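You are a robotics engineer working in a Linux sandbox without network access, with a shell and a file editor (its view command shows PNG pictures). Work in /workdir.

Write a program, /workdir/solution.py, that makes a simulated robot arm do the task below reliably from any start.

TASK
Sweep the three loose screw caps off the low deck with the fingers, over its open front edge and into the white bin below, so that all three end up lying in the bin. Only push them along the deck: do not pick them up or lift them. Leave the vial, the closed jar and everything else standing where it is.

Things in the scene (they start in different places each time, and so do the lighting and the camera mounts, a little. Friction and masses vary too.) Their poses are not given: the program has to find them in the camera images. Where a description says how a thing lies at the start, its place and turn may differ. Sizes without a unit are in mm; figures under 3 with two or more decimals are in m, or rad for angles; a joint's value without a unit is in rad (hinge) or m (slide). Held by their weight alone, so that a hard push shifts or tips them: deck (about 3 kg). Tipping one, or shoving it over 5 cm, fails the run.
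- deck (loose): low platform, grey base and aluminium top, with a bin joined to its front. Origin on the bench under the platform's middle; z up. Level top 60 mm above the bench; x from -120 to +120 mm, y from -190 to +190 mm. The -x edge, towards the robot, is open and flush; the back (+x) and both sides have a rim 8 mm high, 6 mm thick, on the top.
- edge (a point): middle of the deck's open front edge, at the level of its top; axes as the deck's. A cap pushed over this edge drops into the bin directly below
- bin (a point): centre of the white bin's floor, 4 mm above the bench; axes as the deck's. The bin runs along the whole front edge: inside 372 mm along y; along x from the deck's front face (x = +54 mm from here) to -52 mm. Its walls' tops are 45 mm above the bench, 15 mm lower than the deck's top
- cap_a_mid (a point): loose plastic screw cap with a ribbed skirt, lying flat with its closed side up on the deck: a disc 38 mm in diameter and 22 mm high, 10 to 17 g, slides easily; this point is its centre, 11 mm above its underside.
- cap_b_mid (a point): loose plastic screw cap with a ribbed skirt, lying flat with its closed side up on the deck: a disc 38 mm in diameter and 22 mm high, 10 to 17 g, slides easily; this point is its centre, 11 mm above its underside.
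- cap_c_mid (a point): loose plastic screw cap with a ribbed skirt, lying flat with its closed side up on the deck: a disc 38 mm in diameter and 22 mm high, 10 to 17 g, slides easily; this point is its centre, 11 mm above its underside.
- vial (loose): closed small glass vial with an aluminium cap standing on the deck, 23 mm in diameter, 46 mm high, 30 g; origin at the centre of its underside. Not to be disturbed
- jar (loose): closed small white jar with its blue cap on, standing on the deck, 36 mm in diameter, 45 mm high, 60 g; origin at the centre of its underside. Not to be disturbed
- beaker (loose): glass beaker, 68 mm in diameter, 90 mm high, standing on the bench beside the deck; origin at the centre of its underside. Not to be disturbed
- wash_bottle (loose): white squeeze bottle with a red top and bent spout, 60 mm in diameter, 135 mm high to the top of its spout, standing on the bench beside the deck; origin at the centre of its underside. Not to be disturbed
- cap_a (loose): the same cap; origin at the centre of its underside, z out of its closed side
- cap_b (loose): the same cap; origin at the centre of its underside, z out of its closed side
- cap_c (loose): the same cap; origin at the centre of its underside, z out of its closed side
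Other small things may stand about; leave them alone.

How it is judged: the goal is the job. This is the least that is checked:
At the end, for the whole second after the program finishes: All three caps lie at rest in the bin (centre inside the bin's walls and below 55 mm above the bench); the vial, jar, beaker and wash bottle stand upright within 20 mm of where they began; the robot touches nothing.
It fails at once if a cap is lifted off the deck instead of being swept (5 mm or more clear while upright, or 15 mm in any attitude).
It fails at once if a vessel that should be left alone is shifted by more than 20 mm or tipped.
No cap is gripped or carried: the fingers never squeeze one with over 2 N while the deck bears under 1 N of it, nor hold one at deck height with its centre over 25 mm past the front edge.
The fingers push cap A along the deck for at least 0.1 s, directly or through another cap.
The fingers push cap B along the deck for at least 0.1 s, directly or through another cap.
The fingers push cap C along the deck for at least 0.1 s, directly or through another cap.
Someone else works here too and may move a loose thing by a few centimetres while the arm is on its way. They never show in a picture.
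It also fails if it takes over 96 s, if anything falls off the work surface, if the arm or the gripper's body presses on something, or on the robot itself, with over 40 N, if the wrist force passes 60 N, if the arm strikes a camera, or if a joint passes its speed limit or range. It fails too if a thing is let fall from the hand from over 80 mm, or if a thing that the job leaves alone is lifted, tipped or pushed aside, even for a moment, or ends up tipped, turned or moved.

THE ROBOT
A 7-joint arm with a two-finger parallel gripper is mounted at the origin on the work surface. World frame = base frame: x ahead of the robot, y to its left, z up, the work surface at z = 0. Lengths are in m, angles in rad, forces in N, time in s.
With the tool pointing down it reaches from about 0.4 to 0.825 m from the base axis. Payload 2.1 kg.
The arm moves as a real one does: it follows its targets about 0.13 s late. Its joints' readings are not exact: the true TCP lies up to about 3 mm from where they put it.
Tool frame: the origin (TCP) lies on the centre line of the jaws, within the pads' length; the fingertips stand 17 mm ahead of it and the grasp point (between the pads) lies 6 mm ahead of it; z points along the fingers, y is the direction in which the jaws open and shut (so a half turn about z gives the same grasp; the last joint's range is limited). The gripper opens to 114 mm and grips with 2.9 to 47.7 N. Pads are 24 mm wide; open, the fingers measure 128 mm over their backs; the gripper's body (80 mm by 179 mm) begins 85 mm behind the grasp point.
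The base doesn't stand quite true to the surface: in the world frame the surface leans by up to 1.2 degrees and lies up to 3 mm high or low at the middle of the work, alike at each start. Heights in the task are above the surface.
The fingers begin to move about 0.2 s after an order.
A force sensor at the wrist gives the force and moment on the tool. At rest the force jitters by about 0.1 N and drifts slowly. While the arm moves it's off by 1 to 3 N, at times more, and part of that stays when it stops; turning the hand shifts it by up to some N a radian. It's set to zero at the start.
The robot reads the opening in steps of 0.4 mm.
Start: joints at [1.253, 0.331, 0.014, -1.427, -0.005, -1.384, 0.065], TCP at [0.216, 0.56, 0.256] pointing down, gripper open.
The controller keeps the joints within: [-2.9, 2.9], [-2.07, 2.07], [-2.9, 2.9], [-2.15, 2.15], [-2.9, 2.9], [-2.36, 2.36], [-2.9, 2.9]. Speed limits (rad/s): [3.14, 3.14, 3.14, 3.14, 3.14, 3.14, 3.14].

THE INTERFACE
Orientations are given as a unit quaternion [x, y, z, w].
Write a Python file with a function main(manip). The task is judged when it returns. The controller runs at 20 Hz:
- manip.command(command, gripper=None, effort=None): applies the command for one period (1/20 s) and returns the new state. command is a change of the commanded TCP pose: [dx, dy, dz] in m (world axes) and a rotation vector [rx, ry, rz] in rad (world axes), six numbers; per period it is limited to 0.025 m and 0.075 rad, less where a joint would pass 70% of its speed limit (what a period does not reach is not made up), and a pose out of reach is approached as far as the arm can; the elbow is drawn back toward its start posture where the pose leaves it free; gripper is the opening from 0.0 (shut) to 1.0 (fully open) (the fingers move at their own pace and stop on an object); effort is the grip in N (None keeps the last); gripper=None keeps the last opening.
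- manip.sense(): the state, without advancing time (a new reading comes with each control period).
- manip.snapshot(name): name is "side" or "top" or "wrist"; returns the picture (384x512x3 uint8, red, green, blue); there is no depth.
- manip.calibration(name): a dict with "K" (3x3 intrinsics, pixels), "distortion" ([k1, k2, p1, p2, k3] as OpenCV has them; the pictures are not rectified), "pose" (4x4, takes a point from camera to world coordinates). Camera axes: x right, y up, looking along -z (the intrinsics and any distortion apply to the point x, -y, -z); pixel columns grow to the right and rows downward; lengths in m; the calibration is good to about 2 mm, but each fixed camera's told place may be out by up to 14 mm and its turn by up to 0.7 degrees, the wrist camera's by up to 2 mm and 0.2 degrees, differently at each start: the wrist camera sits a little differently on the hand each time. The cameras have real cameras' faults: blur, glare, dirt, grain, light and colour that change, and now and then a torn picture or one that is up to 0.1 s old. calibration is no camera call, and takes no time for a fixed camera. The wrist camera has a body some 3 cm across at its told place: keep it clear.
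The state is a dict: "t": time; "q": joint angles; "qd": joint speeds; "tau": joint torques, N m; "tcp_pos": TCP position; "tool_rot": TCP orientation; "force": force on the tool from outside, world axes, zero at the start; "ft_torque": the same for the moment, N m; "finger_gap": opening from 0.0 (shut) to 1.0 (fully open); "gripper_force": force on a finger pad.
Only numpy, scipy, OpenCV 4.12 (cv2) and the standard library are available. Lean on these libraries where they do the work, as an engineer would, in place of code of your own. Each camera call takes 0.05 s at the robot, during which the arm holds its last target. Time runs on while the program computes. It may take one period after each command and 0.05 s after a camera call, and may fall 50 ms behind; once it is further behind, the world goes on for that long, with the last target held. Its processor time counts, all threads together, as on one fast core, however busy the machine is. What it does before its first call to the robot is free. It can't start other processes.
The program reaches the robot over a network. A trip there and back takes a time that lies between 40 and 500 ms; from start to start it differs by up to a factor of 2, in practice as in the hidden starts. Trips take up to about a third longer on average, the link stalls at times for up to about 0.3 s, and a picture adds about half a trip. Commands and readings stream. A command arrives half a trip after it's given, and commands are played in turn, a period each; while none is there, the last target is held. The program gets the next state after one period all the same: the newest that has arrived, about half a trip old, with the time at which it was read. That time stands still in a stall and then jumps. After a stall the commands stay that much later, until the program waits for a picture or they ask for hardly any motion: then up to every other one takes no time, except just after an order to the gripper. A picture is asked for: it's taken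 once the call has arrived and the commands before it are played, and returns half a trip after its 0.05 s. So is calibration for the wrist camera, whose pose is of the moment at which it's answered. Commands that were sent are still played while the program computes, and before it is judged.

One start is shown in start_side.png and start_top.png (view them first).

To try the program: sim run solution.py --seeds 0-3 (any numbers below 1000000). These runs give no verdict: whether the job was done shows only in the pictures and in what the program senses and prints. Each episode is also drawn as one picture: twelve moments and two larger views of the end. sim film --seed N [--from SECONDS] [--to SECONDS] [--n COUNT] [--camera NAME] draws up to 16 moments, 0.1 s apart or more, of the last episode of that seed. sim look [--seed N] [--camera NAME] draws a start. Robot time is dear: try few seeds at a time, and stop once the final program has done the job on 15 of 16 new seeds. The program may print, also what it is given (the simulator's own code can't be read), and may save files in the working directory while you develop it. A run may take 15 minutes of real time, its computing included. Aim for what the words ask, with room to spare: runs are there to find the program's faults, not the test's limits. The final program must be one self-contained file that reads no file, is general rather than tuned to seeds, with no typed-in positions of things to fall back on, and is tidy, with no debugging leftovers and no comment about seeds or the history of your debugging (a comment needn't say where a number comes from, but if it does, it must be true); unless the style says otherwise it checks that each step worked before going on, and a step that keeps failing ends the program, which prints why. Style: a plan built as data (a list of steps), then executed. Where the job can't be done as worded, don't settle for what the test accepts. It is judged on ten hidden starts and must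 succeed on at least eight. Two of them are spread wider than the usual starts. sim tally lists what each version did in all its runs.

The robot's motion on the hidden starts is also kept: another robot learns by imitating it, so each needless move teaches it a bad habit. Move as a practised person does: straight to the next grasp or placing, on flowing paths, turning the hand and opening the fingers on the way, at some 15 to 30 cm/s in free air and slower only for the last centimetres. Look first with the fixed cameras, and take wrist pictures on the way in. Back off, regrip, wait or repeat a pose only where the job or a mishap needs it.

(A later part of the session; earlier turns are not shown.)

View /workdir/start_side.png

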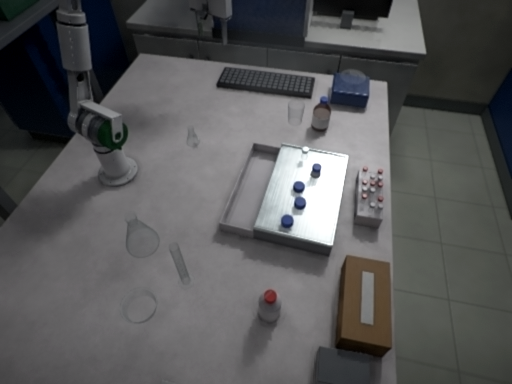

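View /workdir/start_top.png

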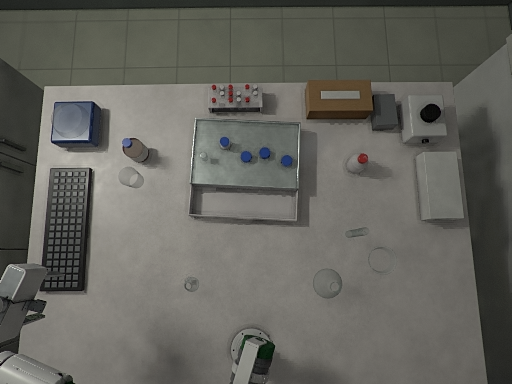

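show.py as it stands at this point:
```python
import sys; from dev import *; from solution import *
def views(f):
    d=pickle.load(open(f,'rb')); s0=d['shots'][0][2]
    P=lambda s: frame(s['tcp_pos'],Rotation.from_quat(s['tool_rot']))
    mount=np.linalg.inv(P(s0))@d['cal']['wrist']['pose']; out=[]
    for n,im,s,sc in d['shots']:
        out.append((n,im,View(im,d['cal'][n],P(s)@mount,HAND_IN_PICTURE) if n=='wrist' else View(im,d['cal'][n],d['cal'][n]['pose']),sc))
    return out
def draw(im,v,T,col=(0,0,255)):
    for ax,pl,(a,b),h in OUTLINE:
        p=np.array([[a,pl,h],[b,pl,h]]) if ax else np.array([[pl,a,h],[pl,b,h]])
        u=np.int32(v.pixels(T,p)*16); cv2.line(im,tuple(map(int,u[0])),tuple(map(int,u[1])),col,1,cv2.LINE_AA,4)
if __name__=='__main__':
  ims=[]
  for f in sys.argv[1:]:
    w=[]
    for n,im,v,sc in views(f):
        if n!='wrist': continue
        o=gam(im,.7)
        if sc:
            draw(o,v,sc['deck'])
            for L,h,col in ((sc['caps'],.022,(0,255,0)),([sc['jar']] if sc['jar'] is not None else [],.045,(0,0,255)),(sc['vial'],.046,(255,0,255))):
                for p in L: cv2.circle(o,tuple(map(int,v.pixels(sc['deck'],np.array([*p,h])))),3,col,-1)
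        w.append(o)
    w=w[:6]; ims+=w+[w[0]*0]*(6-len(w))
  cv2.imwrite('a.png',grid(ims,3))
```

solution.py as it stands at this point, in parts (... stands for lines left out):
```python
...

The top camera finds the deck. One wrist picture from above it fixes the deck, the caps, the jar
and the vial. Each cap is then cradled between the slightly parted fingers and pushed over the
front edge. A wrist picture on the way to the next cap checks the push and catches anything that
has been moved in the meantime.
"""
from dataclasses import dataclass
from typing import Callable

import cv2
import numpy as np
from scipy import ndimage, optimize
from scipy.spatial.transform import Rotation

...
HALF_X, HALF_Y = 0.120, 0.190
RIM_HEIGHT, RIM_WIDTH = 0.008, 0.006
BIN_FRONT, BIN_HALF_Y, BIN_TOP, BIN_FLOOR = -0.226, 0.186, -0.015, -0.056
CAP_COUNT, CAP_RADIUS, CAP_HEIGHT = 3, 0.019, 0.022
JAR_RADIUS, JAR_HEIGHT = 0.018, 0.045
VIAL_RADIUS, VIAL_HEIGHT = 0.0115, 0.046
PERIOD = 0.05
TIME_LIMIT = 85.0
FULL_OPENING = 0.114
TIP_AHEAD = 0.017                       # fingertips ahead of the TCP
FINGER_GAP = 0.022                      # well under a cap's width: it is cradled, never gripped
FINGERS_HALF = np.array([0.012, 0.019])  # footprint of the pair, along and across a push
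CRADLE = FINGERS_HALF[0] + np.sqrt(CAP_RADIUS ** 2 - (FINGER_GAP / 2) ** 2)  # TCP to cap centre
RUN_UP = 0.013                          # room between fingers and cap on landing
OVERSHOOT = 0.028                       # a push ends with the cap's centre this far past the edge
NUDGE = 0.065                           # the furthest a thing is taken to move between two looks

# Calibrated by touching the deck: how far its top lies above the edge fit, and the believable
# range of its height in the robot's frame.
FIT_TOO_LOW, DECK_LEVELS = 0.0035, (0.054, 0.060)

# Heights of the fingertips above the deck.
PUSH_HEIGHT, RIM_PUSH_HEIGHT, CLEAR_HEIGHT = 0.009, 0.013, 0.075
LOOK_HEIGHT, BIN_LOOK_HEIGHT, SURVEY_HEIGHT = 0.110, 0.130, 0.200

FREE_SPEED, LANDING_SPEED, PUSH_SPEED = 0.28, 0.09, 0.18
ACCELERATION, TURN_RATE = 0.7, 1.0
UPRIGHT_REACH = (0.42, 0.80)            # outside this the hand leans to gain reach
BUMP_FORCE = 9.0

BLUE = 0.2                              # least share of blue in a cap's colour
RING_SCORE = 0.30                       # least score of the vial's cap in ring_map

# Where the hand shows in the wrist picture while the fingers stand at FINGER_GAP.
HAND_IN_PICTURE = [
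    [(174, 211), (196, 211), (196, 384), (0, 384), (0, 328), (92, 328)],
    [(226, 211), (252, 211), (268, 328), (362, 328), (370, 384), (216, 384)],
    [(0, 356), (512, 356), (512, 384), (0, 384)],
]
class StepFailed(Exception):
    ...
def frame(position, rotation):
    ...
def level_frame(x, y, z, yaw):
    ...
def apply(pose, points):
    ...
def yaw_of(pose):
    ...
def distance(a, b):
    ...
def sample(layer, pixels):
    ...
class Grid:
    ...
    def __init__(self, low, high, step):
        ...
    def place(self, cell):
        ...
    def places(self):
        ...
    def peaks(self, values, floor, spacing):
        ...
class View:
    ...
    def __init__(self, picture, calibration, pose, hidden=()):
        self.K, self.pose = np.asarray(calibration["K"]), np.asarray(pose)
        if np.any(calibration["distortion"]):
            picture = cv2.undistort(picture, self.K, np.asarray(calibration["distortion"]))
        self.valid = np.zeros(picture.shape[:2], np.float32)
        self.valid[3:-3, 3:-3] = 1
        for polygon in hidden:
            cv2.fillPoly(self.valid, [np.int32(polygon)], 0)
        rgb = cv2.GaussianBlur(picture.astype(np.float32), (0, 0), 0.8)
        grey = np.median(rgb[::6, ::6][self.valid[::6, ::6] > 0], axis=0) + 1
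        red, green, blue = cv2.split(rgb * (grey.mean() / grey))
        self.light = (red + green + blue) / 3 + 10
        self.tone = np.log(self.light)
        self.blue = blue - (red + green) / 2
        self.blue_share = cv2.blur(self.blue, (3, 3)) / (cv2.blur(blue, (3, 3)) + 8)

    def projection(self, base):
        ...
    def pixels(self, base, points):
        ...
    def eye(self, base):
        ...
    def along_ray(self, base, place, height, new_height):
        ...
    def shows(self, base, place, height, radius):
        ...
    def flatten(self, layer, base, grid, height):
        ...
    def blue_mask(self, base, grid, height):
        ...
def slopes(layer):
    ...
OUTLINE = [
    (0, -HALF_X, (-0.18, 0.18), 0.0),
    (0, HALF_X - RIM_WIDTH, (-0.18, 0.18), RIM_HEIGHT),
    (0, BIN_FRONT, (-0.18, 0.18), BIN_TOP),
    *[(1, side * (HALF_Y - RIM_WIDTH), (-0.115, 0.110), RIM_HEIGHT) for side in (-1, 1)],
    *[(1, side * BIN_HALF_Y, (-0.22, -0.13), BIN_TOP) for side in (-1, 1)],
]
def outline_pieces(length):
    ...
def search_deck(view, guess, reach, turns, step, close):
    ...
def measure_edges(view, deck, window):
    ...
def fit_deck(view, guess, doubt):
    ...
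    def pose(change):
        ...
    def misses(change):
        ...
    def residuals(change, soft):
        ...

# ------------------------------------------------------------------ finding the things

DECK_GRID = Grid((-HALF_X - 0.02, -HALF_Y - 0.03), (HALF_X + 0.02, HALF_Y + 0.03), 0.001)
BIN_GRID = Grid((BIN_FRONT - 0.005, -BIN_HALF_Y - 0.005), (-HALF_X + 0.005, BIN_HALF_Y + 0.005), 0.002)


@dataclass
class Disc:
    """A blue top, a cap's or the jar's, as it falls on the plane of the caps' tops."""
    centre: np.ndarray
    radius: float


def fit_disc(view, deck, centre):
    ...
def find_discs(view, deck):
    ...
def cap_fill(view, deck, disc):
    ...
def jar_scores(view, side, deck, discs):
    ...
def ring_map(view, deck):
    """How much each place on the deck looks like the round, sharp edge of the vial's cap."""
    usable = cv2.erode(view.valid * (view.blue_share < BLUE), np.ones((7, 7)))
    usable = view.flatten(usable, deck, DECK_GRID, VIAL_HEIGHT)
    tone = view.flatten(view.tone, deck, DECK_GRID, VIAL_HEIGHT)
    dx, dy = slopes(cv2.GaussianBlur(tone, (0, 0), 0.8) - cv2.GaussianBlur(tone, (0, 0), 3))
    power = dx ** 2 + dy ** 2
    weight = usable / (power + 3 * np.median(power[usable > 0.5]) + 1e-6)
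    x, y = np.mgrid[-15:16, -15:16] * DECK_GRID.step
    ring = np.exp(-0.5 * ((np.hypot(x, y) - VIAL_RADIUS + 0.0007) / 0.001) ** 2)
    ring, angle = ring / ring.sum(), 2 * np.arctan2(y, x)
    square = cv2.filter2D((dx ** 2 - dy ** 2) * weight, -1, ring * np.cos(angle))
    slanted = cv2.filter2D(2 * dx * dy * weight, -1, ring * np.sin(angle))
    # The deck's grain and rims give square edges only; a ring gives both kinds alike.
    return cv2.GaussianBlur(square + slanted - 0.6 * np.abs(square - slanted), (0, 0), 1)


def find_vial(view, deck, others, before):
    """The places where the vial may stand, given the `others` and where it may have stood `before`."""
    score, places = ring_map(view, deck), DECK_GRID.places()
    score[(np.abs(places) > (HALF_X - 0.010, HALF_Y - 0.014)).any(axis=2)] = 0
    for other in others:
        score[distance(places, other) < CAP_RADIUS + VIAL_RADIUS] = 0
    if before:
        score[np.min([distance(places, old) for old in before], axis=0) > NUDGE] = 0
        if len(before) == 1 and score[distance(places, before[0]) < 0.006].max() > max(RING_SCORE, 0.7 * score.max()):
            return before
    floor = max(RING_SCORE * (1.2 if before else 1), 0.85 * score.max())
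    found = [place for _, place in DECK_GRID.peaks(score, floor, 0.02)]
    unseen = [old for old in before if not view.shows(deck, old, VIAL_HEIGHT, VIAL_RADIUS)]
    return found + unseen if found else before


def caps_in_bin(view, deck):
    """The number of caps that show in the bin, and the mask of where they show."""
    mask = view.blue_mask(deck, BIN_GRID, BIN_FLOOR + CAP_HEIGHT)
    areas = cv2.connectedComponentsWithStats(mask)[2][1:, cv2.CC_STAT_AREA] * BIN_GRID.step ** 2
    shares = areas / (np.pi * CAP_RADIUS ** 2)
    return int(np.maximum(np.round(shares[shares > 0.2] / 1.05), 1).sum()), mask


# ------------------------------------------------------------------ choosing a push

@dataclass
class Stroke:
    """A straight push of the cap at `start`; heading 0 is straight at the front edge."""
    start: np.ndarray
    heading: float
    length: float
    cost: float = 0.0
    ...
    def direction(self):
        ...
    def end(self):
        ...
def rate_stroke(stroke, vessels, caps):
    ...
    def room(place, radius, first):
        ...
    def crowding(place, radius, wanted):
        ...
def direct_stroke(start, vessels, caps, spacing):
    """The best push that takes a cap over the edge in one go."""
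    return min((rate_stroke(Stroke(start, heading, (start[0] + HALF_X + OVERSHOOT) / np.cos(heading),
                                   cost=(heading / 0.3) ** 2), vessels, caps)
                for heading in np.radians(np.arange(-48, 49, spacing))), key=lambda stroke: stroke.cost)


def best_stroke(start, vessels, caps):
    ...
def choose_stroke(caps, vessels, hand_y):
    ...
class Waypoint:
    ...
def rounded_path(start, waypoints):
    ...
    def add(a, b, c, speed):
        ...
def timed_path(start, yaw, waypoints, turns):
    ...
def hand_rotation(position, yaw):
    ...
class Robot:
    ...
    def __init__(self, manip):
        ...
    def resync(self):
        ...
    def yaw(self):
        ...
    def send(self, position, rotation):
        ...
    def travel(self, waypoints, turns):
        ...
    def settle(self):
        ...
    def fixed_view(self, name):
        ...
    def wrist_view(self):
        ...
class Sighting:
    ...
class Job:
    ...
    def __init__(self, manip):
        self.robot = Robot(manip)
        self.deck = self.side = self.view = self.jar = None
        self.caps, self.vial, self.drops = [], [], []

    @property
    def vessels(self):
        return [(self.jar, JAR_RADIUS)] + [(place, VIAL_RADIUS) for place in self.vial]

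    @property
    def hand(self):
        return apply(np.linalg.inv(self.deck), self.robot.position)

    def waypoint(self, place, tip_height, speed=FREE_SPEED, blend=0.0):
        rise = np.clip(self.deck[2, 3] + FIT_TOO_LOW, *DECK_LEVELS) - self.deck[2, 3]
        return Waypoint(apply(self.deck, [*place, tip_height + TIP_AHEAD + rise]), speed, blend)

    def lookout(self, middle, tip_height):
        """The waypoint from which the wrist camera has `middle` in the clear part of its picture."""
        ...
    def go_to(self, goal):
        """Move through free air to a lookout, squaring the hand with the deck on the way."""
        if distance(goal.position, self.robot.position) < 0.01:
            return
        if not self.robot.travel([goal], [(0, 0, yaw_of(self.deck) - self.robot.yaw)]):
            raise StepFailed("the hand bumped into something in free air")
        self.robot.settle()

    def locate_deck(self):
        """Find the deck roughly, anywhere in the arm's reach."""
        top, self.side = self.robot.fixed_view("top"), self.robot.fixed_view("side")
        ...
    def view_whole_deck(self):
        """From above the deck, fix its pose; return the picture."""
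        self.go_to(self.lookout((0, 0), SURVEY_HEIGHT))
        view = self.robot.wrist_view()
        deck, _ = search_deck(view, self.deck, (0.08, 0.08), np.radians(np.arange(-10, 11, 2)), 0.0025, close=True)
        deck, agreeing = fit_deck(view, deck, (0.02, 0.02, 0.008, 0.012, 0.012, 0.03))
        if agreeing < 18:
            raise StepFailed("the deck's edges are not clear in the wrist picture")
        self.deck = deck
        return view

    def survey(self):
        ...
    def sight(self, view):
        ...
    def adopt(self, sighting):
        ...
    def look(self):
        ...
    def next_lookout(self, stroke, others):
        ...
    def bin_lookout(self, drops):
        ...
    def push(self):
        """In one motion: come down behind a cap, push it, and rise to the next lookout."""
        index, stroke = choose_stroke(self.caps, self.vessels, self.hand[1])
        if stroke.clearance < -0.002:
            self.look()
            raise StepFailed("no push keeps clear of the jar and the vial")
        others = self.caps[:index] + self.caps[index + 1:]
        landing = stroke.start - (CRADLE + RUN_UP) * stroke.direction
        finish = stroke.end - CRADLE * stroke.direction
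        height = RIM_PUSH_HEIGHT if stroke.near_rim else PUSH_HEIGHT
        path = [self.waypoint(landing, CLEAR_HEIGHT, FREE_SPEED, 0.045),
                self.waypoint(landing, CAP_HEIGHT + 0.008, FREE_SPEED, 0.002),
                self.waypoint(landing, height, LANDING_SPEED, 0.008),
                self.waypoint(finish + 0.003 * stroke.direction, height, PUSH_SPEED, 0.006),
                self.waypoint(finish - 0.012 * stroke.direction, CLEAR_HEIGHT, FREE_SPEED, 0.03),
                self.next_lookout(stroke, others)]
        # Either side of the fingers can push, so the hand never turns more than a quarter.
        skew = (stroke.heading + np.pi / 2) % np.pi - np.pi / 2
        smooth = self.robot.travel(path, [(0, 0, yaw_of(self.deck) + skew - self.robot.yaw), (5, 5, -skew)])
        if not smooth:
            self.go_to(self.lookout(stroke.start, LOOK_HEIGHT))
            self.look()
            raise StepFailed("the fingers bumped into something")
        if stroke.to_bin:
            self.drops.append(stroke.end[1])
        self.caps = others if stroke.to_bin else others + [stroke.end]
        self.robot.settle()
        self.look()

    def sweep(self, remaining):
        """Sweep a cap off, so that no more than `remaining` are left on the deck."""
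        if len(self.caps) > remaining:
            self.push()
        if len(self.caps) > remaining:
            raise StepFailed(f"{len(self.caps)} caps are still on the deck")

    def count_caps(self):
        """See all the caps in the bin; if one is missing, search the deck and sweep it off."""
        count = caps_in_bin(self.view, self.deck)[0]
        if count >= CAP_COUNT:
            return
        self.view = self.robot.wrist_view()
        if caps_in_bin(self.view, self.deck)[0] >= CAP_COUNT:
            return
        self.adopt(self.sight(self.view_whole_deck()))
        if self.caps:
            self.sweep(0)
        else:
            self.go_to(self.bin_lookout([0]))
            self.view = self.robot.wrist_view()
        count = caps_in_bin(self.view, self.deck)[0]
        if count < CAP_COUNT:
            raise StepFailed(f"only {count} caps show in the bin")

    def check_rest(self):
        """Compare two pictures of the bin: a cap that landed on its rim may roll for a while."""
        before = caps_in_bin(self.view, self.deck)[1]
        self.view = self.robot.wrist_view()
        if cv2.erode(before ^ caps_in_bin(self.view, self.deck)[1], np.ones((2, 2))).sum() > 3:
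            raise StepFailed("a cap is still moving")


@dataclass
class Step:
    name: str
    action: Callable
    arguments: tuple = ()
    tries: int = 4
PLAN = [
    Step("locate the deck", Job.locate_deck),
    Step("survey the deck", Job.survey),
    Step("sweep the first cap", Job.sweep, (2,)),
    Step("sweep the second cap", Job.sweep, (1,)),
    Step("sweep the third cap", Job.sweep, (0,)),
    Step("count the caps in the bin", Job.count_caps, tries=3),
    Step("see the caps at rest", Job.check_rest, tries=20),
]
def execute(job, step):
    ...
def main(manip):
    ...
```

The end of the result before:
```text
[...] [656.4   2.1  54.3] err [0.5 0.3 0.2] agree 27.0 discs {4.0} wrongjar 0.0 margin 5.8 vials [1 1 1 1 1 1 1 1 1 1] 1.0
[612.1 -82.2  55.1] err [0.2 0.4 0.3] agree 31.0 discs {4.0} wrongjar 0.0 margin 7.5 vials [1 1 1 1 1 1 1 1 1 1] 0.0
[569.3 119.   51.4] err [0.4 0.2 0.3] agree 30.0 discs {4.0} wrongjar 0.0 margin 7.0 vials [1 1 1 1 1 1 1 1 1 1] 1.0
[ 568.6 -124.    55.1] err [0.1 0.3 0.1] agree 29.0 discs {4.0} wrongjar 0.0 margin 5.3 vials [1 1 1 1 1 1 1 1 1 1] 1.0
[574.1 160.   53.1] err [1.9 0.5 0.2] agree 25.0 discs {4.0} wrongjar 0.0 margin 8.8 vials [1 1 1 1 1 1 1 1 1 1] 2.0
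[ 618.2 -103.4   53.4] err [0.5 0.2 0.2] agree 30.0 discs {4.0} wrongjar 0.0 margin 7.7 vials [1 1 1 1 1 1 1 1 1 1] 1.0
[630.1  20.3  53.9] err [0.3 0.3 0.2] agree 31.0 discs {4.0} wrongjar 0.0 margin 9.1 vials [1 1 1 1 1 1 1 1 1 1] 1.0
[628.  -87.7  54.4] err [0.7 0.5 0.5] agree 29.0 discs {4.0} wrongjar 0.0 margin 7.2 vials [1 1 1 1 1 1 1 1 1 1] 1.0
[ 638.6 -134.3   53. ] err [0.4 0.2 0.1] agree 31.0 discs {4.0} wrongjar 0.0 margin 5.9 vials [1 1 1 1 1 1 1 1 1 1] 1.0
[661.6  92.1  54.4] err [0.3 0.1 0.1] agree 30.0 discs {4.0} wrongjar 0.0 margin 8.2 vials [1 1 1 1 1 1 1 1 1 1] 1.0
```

```bash
cd /workdir; cat > t8.py <<'E'
from show import *
import time
L=[];B=[]
for f in sorted(glob.glob('data/r_*')):
    for n,im,v,sc in views(f):
        if n=='wrist' and sc:
            g=v.flatten(v.blue_share*v.valid,sc['deck'],DECK_GRID,.022); pl=DECK_GRID.places(); bg=(np.abs(pl)<(.1,.18)).all(2)
            for d in find_discs(v,sc['deck']):
                L.append(np.percentile(g[distance(pl,d.centre)<.012],10)); bg&=distance(pl,d.centre)>.035
            B.append(np.percentile(g[bg],95))
print(np.sort(L)[:10].round(2),np.sort(B)[-8:].round(2))
rng=np.random.default_rng(1); R=[.019,.019,.019,.018,.0115]; out=[]
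for k in range(400):
    P=np.c_[rng.uniform(-.04,.05,5),rng.permutation([-.14,-.07,0,.07,.14])+rng.uniform(-.006,.006,5)]
    i=rng.integers(5)
    while 1:
        a=rng.uniform(0,6.3); q=P[i]+rng.uniform(.02,.05)*np.array([np.cos(a),np.sin(a)])
        if abs(q[1])<.184-R[i] and all(distance(q,P[j])>R[i]+R[j]+.003 for j in range(5) if j!=i): break
    P[i]=q; caps=list(P[:3]); ves=[(P[3],.018),(P[4],.0115)]; y=0;n=0;cl=1;tm=0;hd=0
    c0=min(distance(c,p)-r-.019 for c in caps for p,r in ves)
    while caps and n<8:
        t=time.time(); j,s=choose_stroke(caps,ves,y); tm=max(tm,time.time()-t); caps.pop(j); n+=1; cl=min(cl,s.clearance); y=s.end[1]; hd=max(hd,abs(s.heading))
        if not s.to_bin: caps.append(s.end)
    out.append((cl*1000,c0*1000,n,tm,np.degrees(hd)))
    if n>4 or cl<.002: print((P*1000).round().tolist(),np.round(out[-1],1))
o=np.array(out); print(o[o[:,0].argsort()][:15].round(2)); print(np.bincount(o[:,2].astype(int)),o[:,3].max(),np.percentile(o[:,0],[5,25,50]))
E
python3 t8.py
```

```text
[0.23 0.24 0.35 0.38 0.39 0.39 0.42 0.46 0.46 0.46] [0.04 0.04 0.04 0.04 0.04 0.05 0.05 0.05]
[[3.560e+00 3.570e+00 3.000e+00 1.000e-02 3.000e+00]
 [3.830e+00 3.950e+00 3.000e+00 1.000e-02 2.400e+01]
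 [3.990e+00 4.000e+00 3.000e+00 1.000e-02 0.000e+00]
 [5.360e+00 5.430e+00 3.000e+00 1.000e-02 1.500e+01]
 [5.400e+00 5.490e+00 3.000e+00 1.000e-02 1.200e+01]
 [5.630e+00 1.327e+01 3.000e+00 1.000e-02 6.000e+00]
 [6.210e+00 6.230e+00 3.000e+00 1.000e-02 6.000e+00]
 [6.630e+00 9.570e+00 3.000e+00 1.000e-02 6.000e+00]
 [6.770e+00 7.020e+00 4.000e+00 2.000e-02 6.000e+01]
 [6.870e+00 6.920e+00 3.000e+00 1.000e-02 1.200e+01]
 [7.820e+00 7.820e+00 3.000e+00 1.000e-02 0.000e+00]
 [8.040e+00 8.280e+00 3.000e+00 1.000e-02 1.200e+01]
 [8.080e+00 8.100e+00 3.000e+00 1.000e-02 1.200e+01]
 [8.370e+00 8.540e+00 3.000e+00 1.000e-02 1.200e+01]
 [8.780e+00 1.343e+01 3.000e+00 1.000e-02 1.200e+01]]
[  0   0   0 398   2] 0.024565458297729492 [10.65351255 22.49316429 30.50847289]
```

```bash
cd /workdir; python3 - <<'E'
s=open('solution.py').read()
def rep(a,b):
    global s
    assert s.count(a)==1,a
    s=s.replace(a,b)
rep("BLUE = 0.2  ","BLUE = 0.13 ")
rep('''        if len(self.caps) > remaining:
            self.push()
''','''        for _ in range(2):  # a blocked cap is first pushed aside
            if len(self.caps) <= remaining or self.push().to_bin:
                break
''')
rep('''and rise to the next lookout."""''','''and rise to the next lookout. Returns the stroke."""''')
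rep('''        self.robot.settle()
        self.look()

''','''        self.robot.settle()
        self.look()
        return stroke

''')
rep('''        self.go_to(self.lookout((0, 0), SURVEY_HEIGHT))
''','''        self.go_to(self.lookout(next(self.survey_aims), SURVEY_HEIGHT))
''')
rep('''        self.caps, self.vial, self.drops = [], [], []
''','''        self.caps, self.vial, self.drops = [], [], []
        # A survey that fails twice is repeated from a little aside, which moves the glare.
        self.survey_aims = cycle([(0, 0), (0, 0), (-0.025, 0.025), (0.02, -0.025)])
''')
rep("from typing","from itertools import cycle\nfrom typing")
open('solution.py','w').write(s)
E
python3 t7.py
cat solution.py wrap.txt - > f1.py <<'E'
# fault injection: phantom vessel ahead of the first cap (forces an aside), and a forced lean
UPRIGHT_REACH=(0.53,0.67)
_v=Job.vessels.fget
def _ves(self):
    if not hasattr(self,'ph'):
        c=sorted(self.caps,key=lambda c:abs(c[1]))[0]; self.ph=[(c+(-0.038,0.002),0.0115)]; print('phantom',mm(self.ph[0][0]))
    return _v(self)+self.ph
Job.vessels=property(_ves)
E
cat solution.py wrap.txt - > f2.py <<'E'
# fault injection: first push aims 45 mm short (a miss), the second lands on the cap (a bump)
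_p=Job.push; N=[0]
def _push(self):
    N[0]+=1
    i,_=_cs(self.caps,self.vessels,self.hand[1])
    if N[0]==1: self.caps[i]=self.caps[i]+(-0.085,0)
    if N[0]==3: self.caps[i]=self.caps[i]+(-0.038,0)
    return _p(self)
Job.push=_push
E
sim run f1.py --seeds 12; sim run f2.py --seeds 13
```

```text
[568.9 160.4  51.6] err [0.2 0.2 0.2] agree 29.0 discs {4.0} wrongjar 0.0 margin 2.1 vials [1 1 1 1 1 1 1 1 1 1] 1.0
[ 567.3 -124.4   55. ] err [0.1 0.4 0.2] agree 32.0 discs {4.0} wrongjar 0.0 margin 4.8 vials [1 1 1 1 1 1 1 1 1 1] 1.0
[568.3 118.7  52.1] err [0.2 0.5 0.3] agree 26.0 discs {4.0} wrongjar 0.0 margin 6.2 vials [1 1 1 1 1 1 1 1 1 1] 1.0
[578.3  75.3  53.1] err [0.1 0.4 0.3] agree 29.0 discs {4.0} wrongjar 0.0 margin 4.9 vials [1 1 1 1 1 1 1 1 1 1] 1.0
[656.4   2.1  54.3] err [0.5 0.3 0.2] agree 27.0 discs {4.0} wrongjar 0.0 margin 5.3 vials [1 1 1 1 1 1 1 1 1 1] 1.0
[612.1 -82.2  55.1] err [0.2 0.4 0.3] agree 31.0 discs {4.0} wrongjar 0.0 margin 7.0 vials [1 1 1 1 1 1 1 1 1 1] 0.0
[569.3 119.   51.4] err [0.4 0.2 0.3] agree 30.0 discs {4.0} wrongjar 0.0 margin 6.2 vials [1 1 1 1 1 1 1 1 1 1] 1.0
[ 568.7 -124.1   55.2] err [0.1 0.2 0.1] agree 29.0 discs {4.0} wrongjar 0.0 margin 5.0 vials [1 1 1 1 1 1 1 1 1 1] 1.0
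[574.1 160.   53.1] err [1.9 0.5 0.2] agree 25.0 discs {4.0} wrongjar 0.0 margin 7.6 vials [1 1 1 1 1 1 1 1 1 1] 2.0
[ 618.2 -103.4   53.4] err [0.5 0.2 0.2] agree 30.0 discs {4.0} wrongjar 0.0 margin 6.7 vials [1 1 1 1 1 1 1 1 1 1] 1.0
[630.1  20.3  53.9] err [0.3 0.3 0.2] agree 31.0 discs {4.0, 5.0} wrongjar 1.0 margin 8.7 vials [1 1 1 1 1 1 1 1 1 1] 1.0
[628.  -87.7  54.4] err [0.7 0.5 0.5] agree 29.0 discs {4.0} wrongjar 0.0 margin 7.3 vials [1 1 1 1 1 1 1 1 1 1] 1.0
[ 638.6 -134.3   53. ] err [0.4 0.2 0.1] agree 31.0 discs {4.0} wrongjar 0.0 margin 5.5 vials [1 1 1 1 1 1 1 1 1 1] 1.0
[661.6  92.1  54.4] err [0.3 0.1 0.2] agree 30.0 discs {4.0} wrongjar 0.0 margin 7.7 vials [1 1 1 1 1 1 1 1 1 1] 1.0
seed 12: ran (26.32 s, 0.42 s of it while the program computed)
  peaks (forces smoothed over 0.04 s; joint_speed as a share of its limit): {'wrist_N': 1.36, 'joint_speed': 0.38}
  printed:
    1.4 locate_deck [587, 181, 53] -10.0 caps [] jar None vial []
    4.5 survey [592, 174, 53] -8.4 caps [[-26, 138], [-11, -142], [10, 75]] jar [-3, -65] vial [[26, 3]]
    phantom [-28, 77]
    8.6 adopt [592, 174, 53] -8.4 caps [[11, 75], [-11, -143]] jar [-3, -66] vial [[26, 3]]
       stroke [11, 75] 90 30 cost 29.7 clr 8 False False
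    13.0 adopt [592, 174, 53] -8.4 caps [[10, 73]] jar [-4, -68] vial [[26, 3]]
       stroke [10, 73] 75 30 cost 30.0 clr 7 False False
    18.1 adopt [592, 174, 53] -8.4 caps [[3, 35]] jar [-3, -69] vial [[26, 3]]
       stroke [3, 35] 27 170 cost 12.1 clr 8 False True
    22.3 adopt [592, 174, 53] -8.4 caps [] jar [-3, -69] vial [[26, 3]]
    see the caps at rest: a cap is still moving
    see the caps at rest: a cap is still moving
    see the caps at rest: a cap is still moving
    see the caps at rest: a cap is still moving
    Done: three caps lie still in the bin.
    max force step 3.4
    data/r_587_181.pkl
seed 12 drawn, picture: /workdir/pics/film_20_12.png
1 run
seed 13: ran (23.99 s, 0.31 s of it while the program computed)
  peaks (forces smoothed over 0.04 s; joint_speed as a share of its limit): {'wrist_N': 23.62, 'joint_speed': 0.22}
  printed:
    1.0 locate_deck [692, -23, 53] -7.5 caps [] jar None vial []
    4.8 survey [674, -22, 54] -6.3 caps [[-1, -74], [-30, -136], [24, 5]] jar [-29, 139] vial [[-19, 73]]
    8.1 adopt [674, -22, 54] -6.3 caps [[-2, -74], [23, 4], [-31, -137]] jar [-29, 139] vial [[-19, 73]]
    sweep the first cap: 3 caps are still on the deck
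    11.9 adopt [674, -22, 54] -6.3 caps [[-2, -74], [-31, -136]] jar [-29, 139] vial [[-19, 73]]
    15.1 adopt [674, -22, 54] -6.3 caps [[-42, -75], [-29, -138]] jar [-29, 139] vial [[-10, 28], [-19, 73]]
    sweep the second cap: the fingers bumped into something
    18.3 adopt [674, -22, 54] -6.3 caps [[-31, -136]] jar [-29, 139] vial [[-12, 25], [-19, 73]]
    22.2 adopt [674, -22, 54] -6.3 caps [] jar [-29, 139] vial [[-12, 25], [-19, 73]]
    Done: three caps lie still in the bin.
    max force step 24.7
    data/r_692_-23.pkl
seed 13 drawn, picture: /workdir/pics/film_21_13.png
1 run
```

```bash
cd /workdir; python3 show.py data/r_587_181.pkl data/r_692_-23.pkl; cat > t9.py <<'E'
from show import *
for f in sorted(glob.glob('data/r_*')):
    V=views(f); k=max(i for i,x in enumerate(V) if x[3]); T=V[k][3]['deck']; p=None; o=[]
    for n,im,v,sc in V[k:k+7]:
        c,m=caps_in_bin(v,T); n,l,st,ce=cv2.connectedComponentsWithStats(m)
        o.append((c,None if p is None else int(cv2.erode(p^m,np.ones((2,2))).sum()),(BIN_GRID.place(ce[1:,::-1])*1000).round(0).tolist(),(st[1:,4]*4/1134).round(1).tolist())); p=m
    print(f); [print('   ',x) for x in o]
E
python3 t9.py
```

View /workdir/a.png

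```text
data/r_564_108.pkl
    (2, None, [[-203.0, -63.0], [-198.0, -138.0]], [1.6, 1.4])
data/r_568_-138.pkl
    (3, None, [[-204.0, -138.0], [-184.0, 84.0], [-145.0, 138.0]], [1.5, 0.3, 1.2])
    (3, 0, [[-205.0, -137.0], [-186.0, 85.0], [-146.0, 139.0]], [1.5, 0.3, 1.2])
data/r_587_181.pkl
    (3, None, [[-150.0, -147.0], [-152.0, 140.0], [-144.0, -36.0], [-141.0, -189.0]], [1.3, 1.1, 1.2, 0.1])
    (3, 3, [[-151.0, -147.0], [-152.0, 140.0], [-144.0, -35.0], [-142.0, -189.0]], [1.3, 1.1, 1.2, 0.1])
    (3, 26, [[-150.0, -147.0], [-152.0, 140.0], [-142.0, -34.0], [-144.0, -190.0]], [1.3, 1.1, 1.3, 0.0])
    (3, 3, [[-150.0, -147.0], [-152.0, 140.0], [-143.0, -35.0], [-141.0, -189.0]], [1.3, 1.1, 1.3, 0.0])
    (3, 6, [[-151.0, -147.0], [-152.0, 140.0], [-143.0, -36.0], [-142.0, -190.0], [-132.0, -17.0]], [1.3, 1.1, 1.2, 0.1, 0.0])
    (3, 4, [[-150.0, -147.0], [-152.0, 140.0], [-143.0, -35.0], [-142.0, -190.0]], [1.3, 1.1, 1.2, 0.0])
data/r_593_147.pkl
    (3, None, [[-130.0, 66.0], [-129.0, -139.0], [-126.0, 1.0]], [1.1, 1.1, 0.9])
    (3, 0, [[-130.0, 67.0], [-129.0, -139.0], [-126.0, 2.0]], [1.2, 1.2, 0.9])
data/r_605_-111.pkl
    (3, None, [[-186.0, 60.0], [-149.0, 1.0], [-140.0, 138.0]], [1.4, 1.0, 1.0])
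    (3, 17, [[-189.0, 60.0], [-152.0, 1.0], [-143.0, 138.0]], [1.4, 1.0, 1.0])
    (3, 0, [[-189.0, 59.0], [-152.0, 1.0], [-143.0, 138.0]], [1.4, 1.0, 1.0])
data/r_629_11.pkl
    (3, None, [[-153.0, -0.0], [-152.0, 67.0], [-140.0, -142.0]], [0.9, 0.9, 1.1])
    (3, 0, [[-153.0, 2.0], [-153.0, 68.0], [-141.0, -140.0]], [0.9, 0.9, 1.1])
data/r_630_-90.pkl
    (3, None, [[-151.0, -68.0], [-150.0, -1.0], [-133.0, 75.0]], [1.0, 1.0, 0.8])
    (3, 0, [[-153.0, -67.0], [-152.0, -1.0], [-135.0, 76.0]], [1.0, 1.0, 0.8])
data/r_638_-139.pkl
    (3, None, [[-188.0, -65.0], [-149.0, 74.0], [-139.0, 134.0]], [1.4, 0.9, 1.1])
    (3, 2, [[-189.0, -63.0], [-151.0, 76.0], [-141.0, 136.0]], [1.4, 0.9, 1.1])
data/r_658_90.pkl
    (3, None, [[-169.0, -140.0], [-171.0, -74.0], [-169.0, 58.0]], [1.2, 1.2, 1.2])
    (3, 5, [[-169.0, -138.0], [-171.0, -71.0], [-170.0, 60.0]], [1.2, 1.2, 1.2])
data/r_692_-23.pkl
    (3, None, [[-144.0, -75.0], [-146.0, -138.0], [-142.0, 2.0]], [1.3, 0.9, 1.1])
    (3, 0, [[-143.0, -74.0], [-145.0, -137.0], [-142.0, 3.0]], [1.3, 1.0, 1.1])
```

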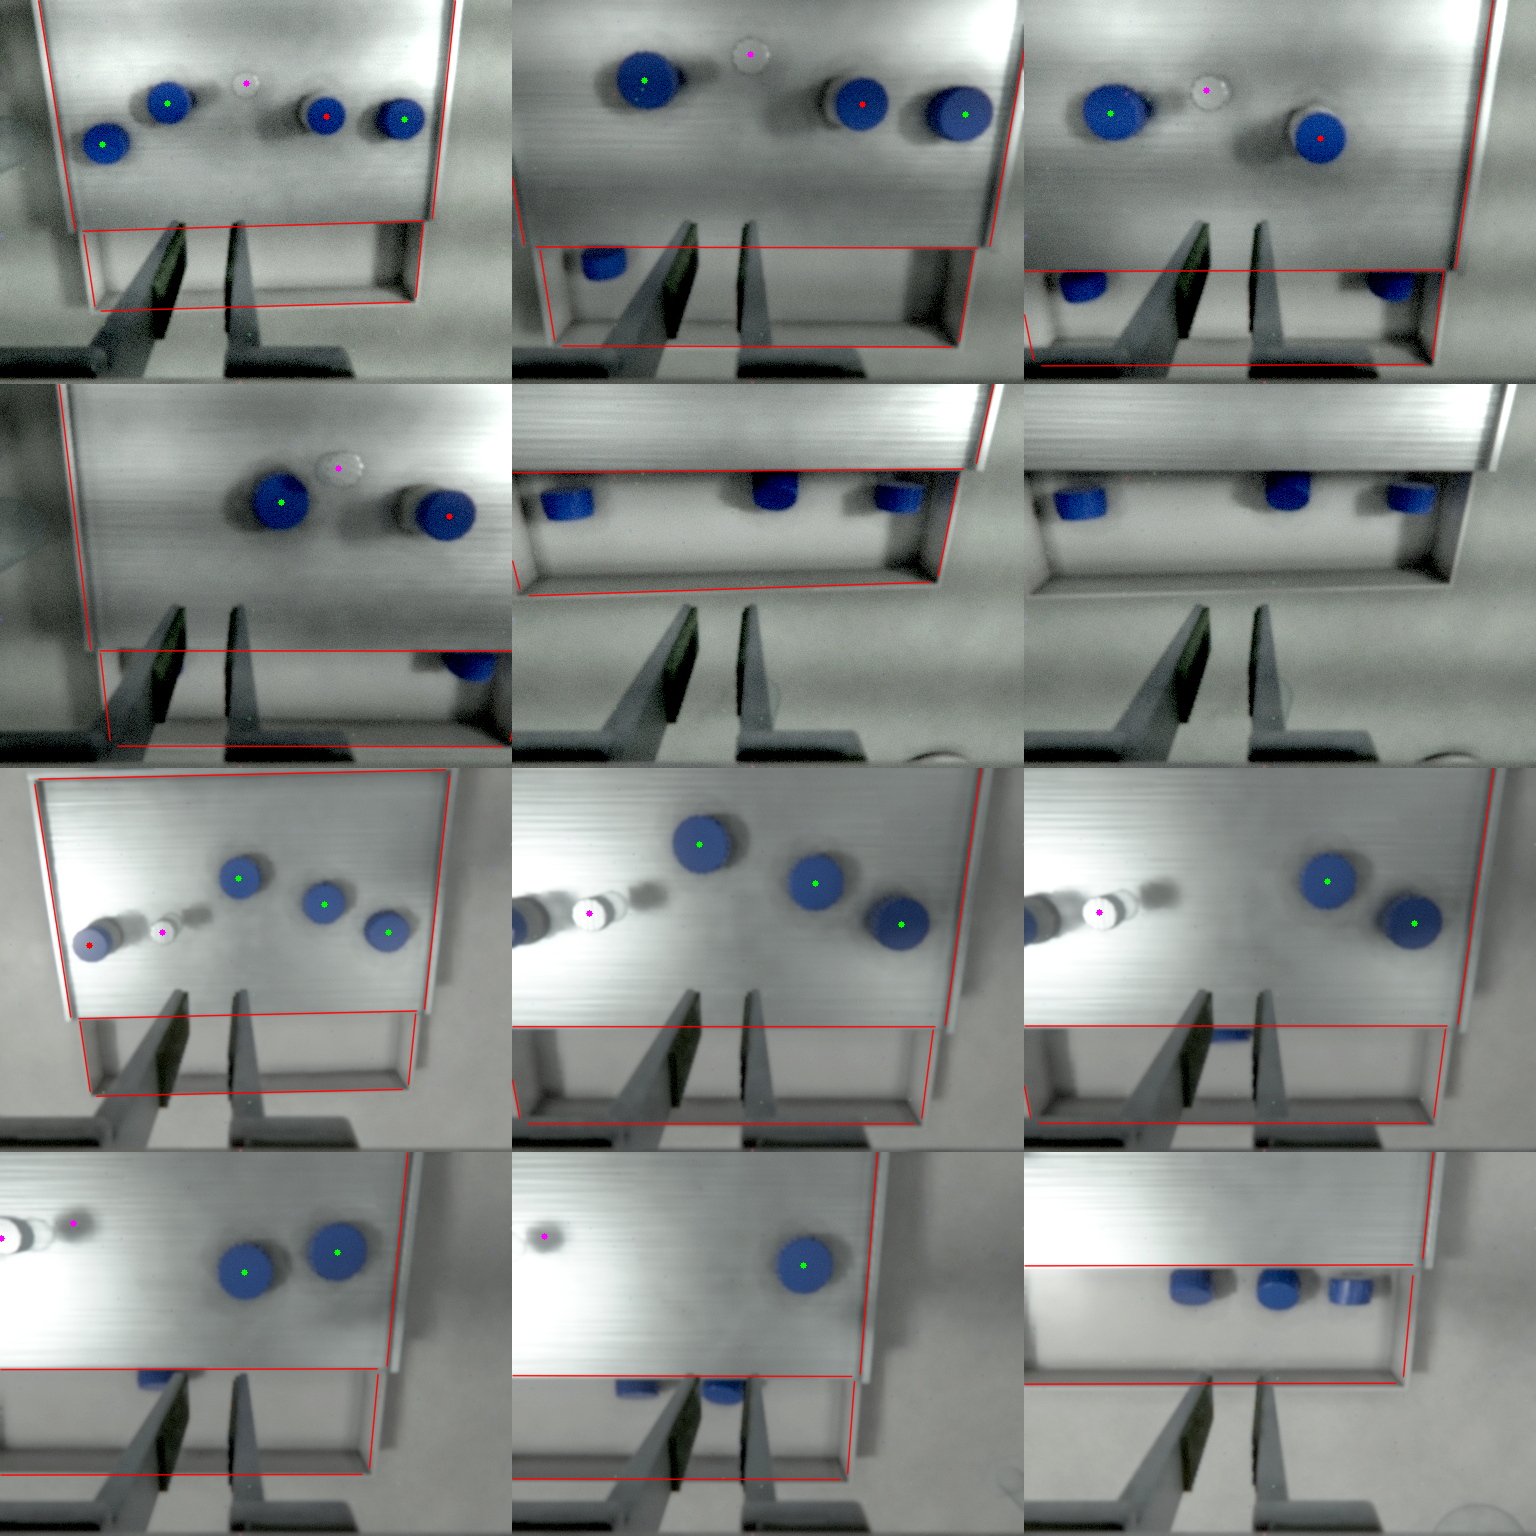

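```bash
cd /workdir; cat > t10.py <<'E'
from show import *
Tt=[];Ff=[]
for f in sorted(glob.glob('data/r_*')):
    V=views(f); true=V[2][3]['vial'][0]
    for n,im,v,sc in V[2:5]:
        if not sc: continue
        T=sc['deck']; m=ring_map(v,T); pl=DECK_GRID.places(); m[(np.abs(pl)>(.11,.176)).any(2)]=0
        for c in sc['caps']+[sc['jar']]: m[distance(pl,c)<.03]=0
        tone=v.flatten(v.tone,T,DECK_GRID,.046)
        for a,p in DECK_GRID.peaks(m,.27,.02):
            r=distance(pl,p); dk=np.median(tone[r<.007])-np.median(tone[(r>.014)&(r<.02)])
            (Tt if distance(p,true)<.008 else Ff).append((round(float(a),2),round(float(dk),2)))
print(sorted(Tt,key=lambda x:x[1])); print(sorted(Ff)[::-1])
E
python3 t10.py
```

```text
[(0.53, -0.02), (0.46, -0.01), (0.34, 0.03), (0.49, 0.04), (0.45, 0.04), (0.46, 0.05), (0.34, 0.05), (0.37, 0.05), (0.43, 0.05), (0.46, 0.06), (0.57, 0.06), (0.53, 0.08), (0.51, 0.08), (0.5, 0.1), (0.36, 0.11), (0.58, 0.11), (0.53, 0.11), (0.53, 0.14), (0.48, 0.15), (0.58, 0.17), (0.61, 0.2), (0.5, 0.25)]
[(0.41, -0.46), (0.37, -0.58), (0.36, 0.01), (0.34, -0.25), (0.34, -0.67), (0.33, -0.41), (0.33, -0.55), (0.31, -0.64), (0.29, -0.02), (0.29, -0.15), (0.29, -0.55), (0.28, -0.09), (0.28, -0.15), (0.28, -0.19), (0.28, -0.33), (0.27, -0.16), (0.27, -0.25), (0.27, -0.37), (0.27, -0.4), (0.27, -0.45)]
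```

```bash
cd /workdir; python3 - <<'E'
s=open('solution.py').read()
def rep(a,b):
    global s
    assert s.count(a)==1,a
    s=s.replace(a,b)
rep('''    x, y = np.mgrid[-15:16, -15:16] * DECK_GRID.step
    ring = np.exp(-0.5 * ((np.hypot(x, y) - VIAL_RADIUS + 0.0007) / 0.001) ** 2)
''','''    x, y = np.mgrid[-19:20, -19:20] * DECK_GRID.step
    radius = np.hypot(x, y)
    ring = np.exp(-0.5 * ((radius - VIAL_RADIUS + 0.0007) / 0.001) ** 2)
''')
rep('''    # The deck's grain and rims give square edges only; a ring gives both kinds alike.
    return cv2.GaussianBlur(square + slanted - 0.6 * np.abs(square - slanted), (0, 0), 1)
''','''    # The deck's grain and rims give square edges only; a ring gives both kinds alike.
    roundness = cv2.GaussianBlur(square + slanted - 0.6 * np.abs(square - slanted), (0, 0), 1)
    # The cap's shadow is round too, but darker than what surrounds it.
    middle, surround = radius < 0.007, (0.014 < radius) & (radius < 0.019)
    contrast = cv2.filter2D(tone, -1, middle / middle.sum() - surround / surround.sum())
    return roundness + 0.5 * np.minimum(contrast + 0.05, 0)
''')
a=s.index('def find_vial'); b=s.index('# ------------------------------------------------------------------ choosing')
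s=s[:a]+'''def find_vial(view, deck, others, before):
    """The places where the vial may stand. It is faint, so places known from `before` are kept."""
    score, places = ring_map(view, deck), DECK_GRID.places()
    score[(np.abs(places) > (HALF_X - 0.010, HALF_Y - 0.014)).any(axis=2)] = 0
    for other in others:
        score[distance(places, other) < CAP_RADIUS + VIAL_RADIUS] = 0
    if before:
        score[np.min([distance(places, old) for old in before], axis=0) > NUDGE] = 0
    floor = max(RING_SCORE * (1.2 if before else 1), 0.85 * score.max())
    found = [place for _, place in DECK_GRID.peaks(score, floor, 0.02)]
    return before + [place for place in found if all(distance(place, old) > 0.007 for old in before)]


def caps_in_bin(view, deck):
    """The places of the caps that show in the bin, in order along it; touching caps share one."""
    mask = view.blue_mask(deck, BIN_GRID, BIN_FLOOR + CAP_HEIGHT)
    _, _, stats, centres = cv2.connectedComponentsWithStats(mask)
    shares = stats[1:, cv2.CC_STAT_AREA] * BIN_GRID.step ** 2 / (np.pi * CAP_RADIUS ** 2)
    counts = np.where(shares > 0.25, np.maximum(np.round(shares / 1.15), 1), 0).astype(int)
    places = np.repeat(BIN_GRID.place(centres[1:, ::-1]), counts, axis=0)
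    return places[places[:, 1].argsort()]


'''+s[b:]
a=s.index('    def count_caps(self)'); b=s.index('@dataclass\nclass Step')
s=s[:a]+'''    def count_caps(self):
        """See all the caps in the bin; if one is missing, search the deck and sweep it off."""
        if len(self.binned) < CAP_COUNT:
            self.view = self.robot.wrist_view()
        if len(self.binned) < CAP_COUNT:
            self.adopt(self.sight(self.view_whole_deck()))
            if self.caps:
                self.sweep(0)
            else:
                self.go_to(self.bin_lookout([0]))
                self.view = self.robot.wrist_view()
        if len(self.binned) < CAP_COUNT:
            raise StepFailed(f"only {len(self.binned)} caps show in the bin")

    def check_rest(self):
        """Compare two pictures of the bin: a cap that landed on its rim may roll for a while."""
        before = self.binned
        self.view = self.robot.wrist_view()
        after = self.binned
        if len(after) < CAP_COUNT or len(after) != len(before):
            raise StepFailed("the two pictures do not show the same caps")
        shifts = after - before
        if distance(shifts, np.median(shifts, axis=0)).max() > 0.003:  # a common shift is the camera's
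            raise StepFailed("a cap is still moving")


'''+s[b:]
rep('''    def waypoint(self''','''    @property
    def binned(self):
        return caps_in_bin(self.view, self.deck)

    def waypoint(self''')
rep("tries=20","tries=12")
rep('''        self.blue = blue - (red + green) / 2
''','''        burnt_out = np.minimum(rgb[..., 0], rgb[..., 1]) > 230  # glare has no colour to balance
        self.blue = (blue - (red + green) / 2) * ~burnt_out
''')
rep("0.28, 0.09, 0.18","0.28, 0.09, 0.24")
rep('''OVERSHOOT = 0.028                       # a push ends with the cap's centre this far past the edge''',
'''FOLLOW_THROUGH = 0.038                  # braking room past the edge: a brisk cap lands flat''')
rep("HALF_X + OVERSHOOT","HALF_X + FOLLOW_THROUGH")
open('solution.py','w').write(s)
E
python3 t7.py; python3 t10.py; cat solution.py wrap.txt > rec.py; sim run rec.py --seeds 7,14,15,16 | grep -v drawn
```

```text
[568.9 160.4  51.6] err [0.2 0.2 0.2] agree 29.0 discs {4.0} wrongjar 0.0 margin 2.0 vials [1 1 1 1 1 1 1 1 1 1] 1.0
[ 567.3 -124.4   55. ] err [0.1 0.4 0.2] agree 32.0 discs {4.0} wrongjar 0.0 margin 4.8 vials [1 1 1 1 1 1 1 1 1 1] 1.0
[568.1 119.   52.3] err [0.1 0.4 0.4] agree 26.0 discs {4.0} wrongjar 0.0 margin 6.2 vials [1 1 1 1 1 1 1 1 1 1] 1.0
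[578.3  75.3  53.1] err [0.1 0.4 0.3] agree 29.0 discs {4.0} wrongjar 0.0 margin 4.9 vials [1 1 1 1 1 1 1 1 1 1] 1.0
[656.4   2.1  54.3] err [0.5 0.3 0.2] agree 27.0 discs {4.0} wrongjar 0.0 margin 5.3 vials [1 1 1 1 1 1 1 1 1 1] 1.0
[612.  -82.2  55. ] err [0.3 0.4 0.2] agree 31.0 discs {4.0} wrongjar 0.0 margin 7.1 vials [1 1 1 1 1 1 1 1 1 1] 0.0
[569.2 119.   51.3] err [0.3 0.2 0.1] agree 31.0 discs {4.0} wrongjar 0.0 margin 6.2 vials [1 1 1 1 1 1 1 1 1 1] 1.0
[ 568.7 -124.1   55.2] err [0.1 0.2 0.1] agree 29.0 discs {4.0} wrongjar 0.0 margin 5.0 vials [1 1 1 1 1 1 1 1 1 1] 1.0
[591.8 174.3  53.2] err [1.2 0.2 0.2] agree 26.0 discs {4.0} wrongjar 0.0 margin 7.3 vials [1 1 1 1 1 1 1 1 1 1] 2.0
[574.1 160.   53.1] err [2.3 0.6 0.3] agree 25.0 discs {4.0} wrongjar 0.0 margin 7.4 vials [1 1 1 1 1 1 1 1 1 1] 2.0
[ 618.2 -103.5   53.4] err [0.5 0.1 0.3] agree 32.0 discs {4.0} wrongjar 0.0 margin 6.9 vials [1 1 1 1 1 1 1 1 1 1] 1.0
[630.2  20.3  53.9] err [0.3 0.3 0.2] agree 32.0 discs {4.0} wrongjar 0.0 margin 9.0 vials [1 1 1 1 1 1 1 1 1 1] 1.0
[627.9 -87.7  54.4] err [0.5 0.2 0.3] agree 29.0 discs {4.0} wrongjar 0.0 margin 4.0 vials [1 1 1 1 1 1 1 1 1 1] 1.0
[ 638.5 -134.3   53.1] err [0.3 0.3 0.2] agree 31.0 discs {4.0} wrongjar 0.0 margin 5.6 vials [1 1 1 1 1 1 1 1 1 1] 1.0
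[661.6  92.1  54.4] err [0.3 0.2 0.1] agree 30.0 discs {4.0} wrongjar 0.0 margin 7.3 vials [1 1 1 1 1 1 1 1 1 1] 1.0
[674.3 -22.   54.2] err [0.3 0.3 0.4] agree 25.0 discs {4.0} wrongjar 0.0 margin 8.1 vials [1 1 1 1 1 1 1 1 1 1] 2.0
[(0.53, -0.02), (0.46, -0.01), (0.34, 0.03), (0.49, 0.04), (0.45, 0.04), (0.46, 0.05), (0.34, 0.05), (0.37, 0.05), (0.43, 0.05), (0.46, 0.06), (0.57, 0.06), (0.53, 0.08), (0.51, 0.08), (0.5, 0.1), (0.36, 0.11), (0.58, 0.11), (0.53, 0.11), (0.53, 0.14), (0.48, 0.15), (0.58, 0.17), (0.61, 0.2), (0.5, 0.25)]
[(0.37, -0.58), (0.36, 0.01), (0.33, -0.55), (0.29, -0.02), (0.29, -0.46), (0.28, -0.15)]
seed 7: ran (19.37 s, 0.41 s of it while the program computed)
  peaks (forces smoothed over 0.04 s; joint_speed as a share of its limit): {'wrist_N': 1.31, 'joint_speed': 0.19}
  printed:
    1.5 locate_deck [593, 147, 53] -7.5 caps [] jar None vial []
    4.8 survey [573, 161, 53] -7.2 caps [[7, -136], [1, 66], [39, -1]] jar [52, -67] vial [[4, 139]]
    8.9 adopt [573, 161, 53] -7.2 caps [[39, -2], [7, -136]] jar [52, -69] vial [[4, 139]]
       stroke [7, -136] -3 165 cost 0.1 clr 33 False True
    13.1 adopt [573, 161, 53] -7.2 caps [[6, -137]] jar [51, -68] vial [[4, 139]]
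    17.3 adopt [573, 161, 53] -7.2 caps [] jar [51, -68] vial [[4, 139]]
    Done: three caps lie still in the bin.
    max force step 4.5
    data/r_593_147.pkl
seed 14: ran (20.11 s, 0.42 s of it while the program computed)
  peaks (forces smoothed over 0.04 s; joint_speed as a share of its limit): {'wrist_N': 1.16, 'joint_speed': 0.22}
  printed:
    1.6 locate_deck [663, 66, 53] 10.0 caps [] jar None vial []
    5.4 survey [669, 52, 54] 11.1 caps [[-4, 74], [9, 142], [7, -139]] jar [-4, 1] vial [[-18, -69]]
    9.5 adopt [669, 52, 54] 11.1 caps [[-4, 74], [7, -139]] jar [-4, 0] vial [[-18, -69]]
    13.6 adopt [669, 52, 54] 11.1 caps [[6, -141]] jar [-5, -1] vial [[-18, -69]]
    18.0 adopt [669, 52, 54] 11.1 caps [] jar [-5, -1] vial [[-18, -69]]
    Done: three caps lie still in the bin.
    max force step 3.6
    data/r_663_66.pkl
seed 15: ran (18.68 s, 0.46 s of it while the program computed)
  peaks (forces smoothed over 0.04 s; joint_speed as a share of its limit): {'wrist_N': 1.17, 'joint_speed': 0.2}
  printed:
    1.2 locate_deck [611, 24, 53] -12.5 caps [] jar None vial []
    4.8 survey [610, 18, 55] -12.1 caps [[-2, 6], [5, 144], [4, -143]] jar [-10, 76] vial [[-5, -70]]
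    8.8 adopt [610, 18, 55] -12.1 caps [[-2, 6], [4, -143]] jar [-10, 75] vial [[-5, -70]]
    12.6 adopt [610, 18, 55] -12.1 caps [[3, -143]] jar [-10, 75] vial [[-5, -70]]
    16.8 adopt [610, 18, 55] -12.1 caps [] jar [-10, 75] vial [[-5, -70]]
    Done: three caps lie still in the bin.
    max force step 3.7
    data/r_611_24.pkl
seed 16: ran (18.42 s, 0.38 s of it while the program computed)
  peaks (forces smoothed over 0.04 s; joint_speed as a share of its limit): {'wrist_N': 1.16, 'joint_speed': 0.22}
  printed:
    1.2 locate_deck [639, 54, 53] -5.0 caps [] jar None vial []
    4.8 survey [653, 65, 53] -3.7 caps [[28, 69], [9, -73], [6, -144]] jar [-24, 143] vial [[-32, 3]]
    8.9 adopt [653, 65, 53] -3.7 caps [[8, -73], [5, -146]] jar [-25, 143] vial [[-32, 3]]
    12.6 adopt [653, 65, 53] -3.7 caps [[5, -145]] jar [-25, 143] vial [[-32, 3]]
    16.5 adopt [653, 65, 53] -3.7 caps [] jar [-25, 143] vial [[-32, 3]]
    Done: three caps lie still in the bin.
    max force step 3.3
    data/r_639_54.pkl
4 run
```

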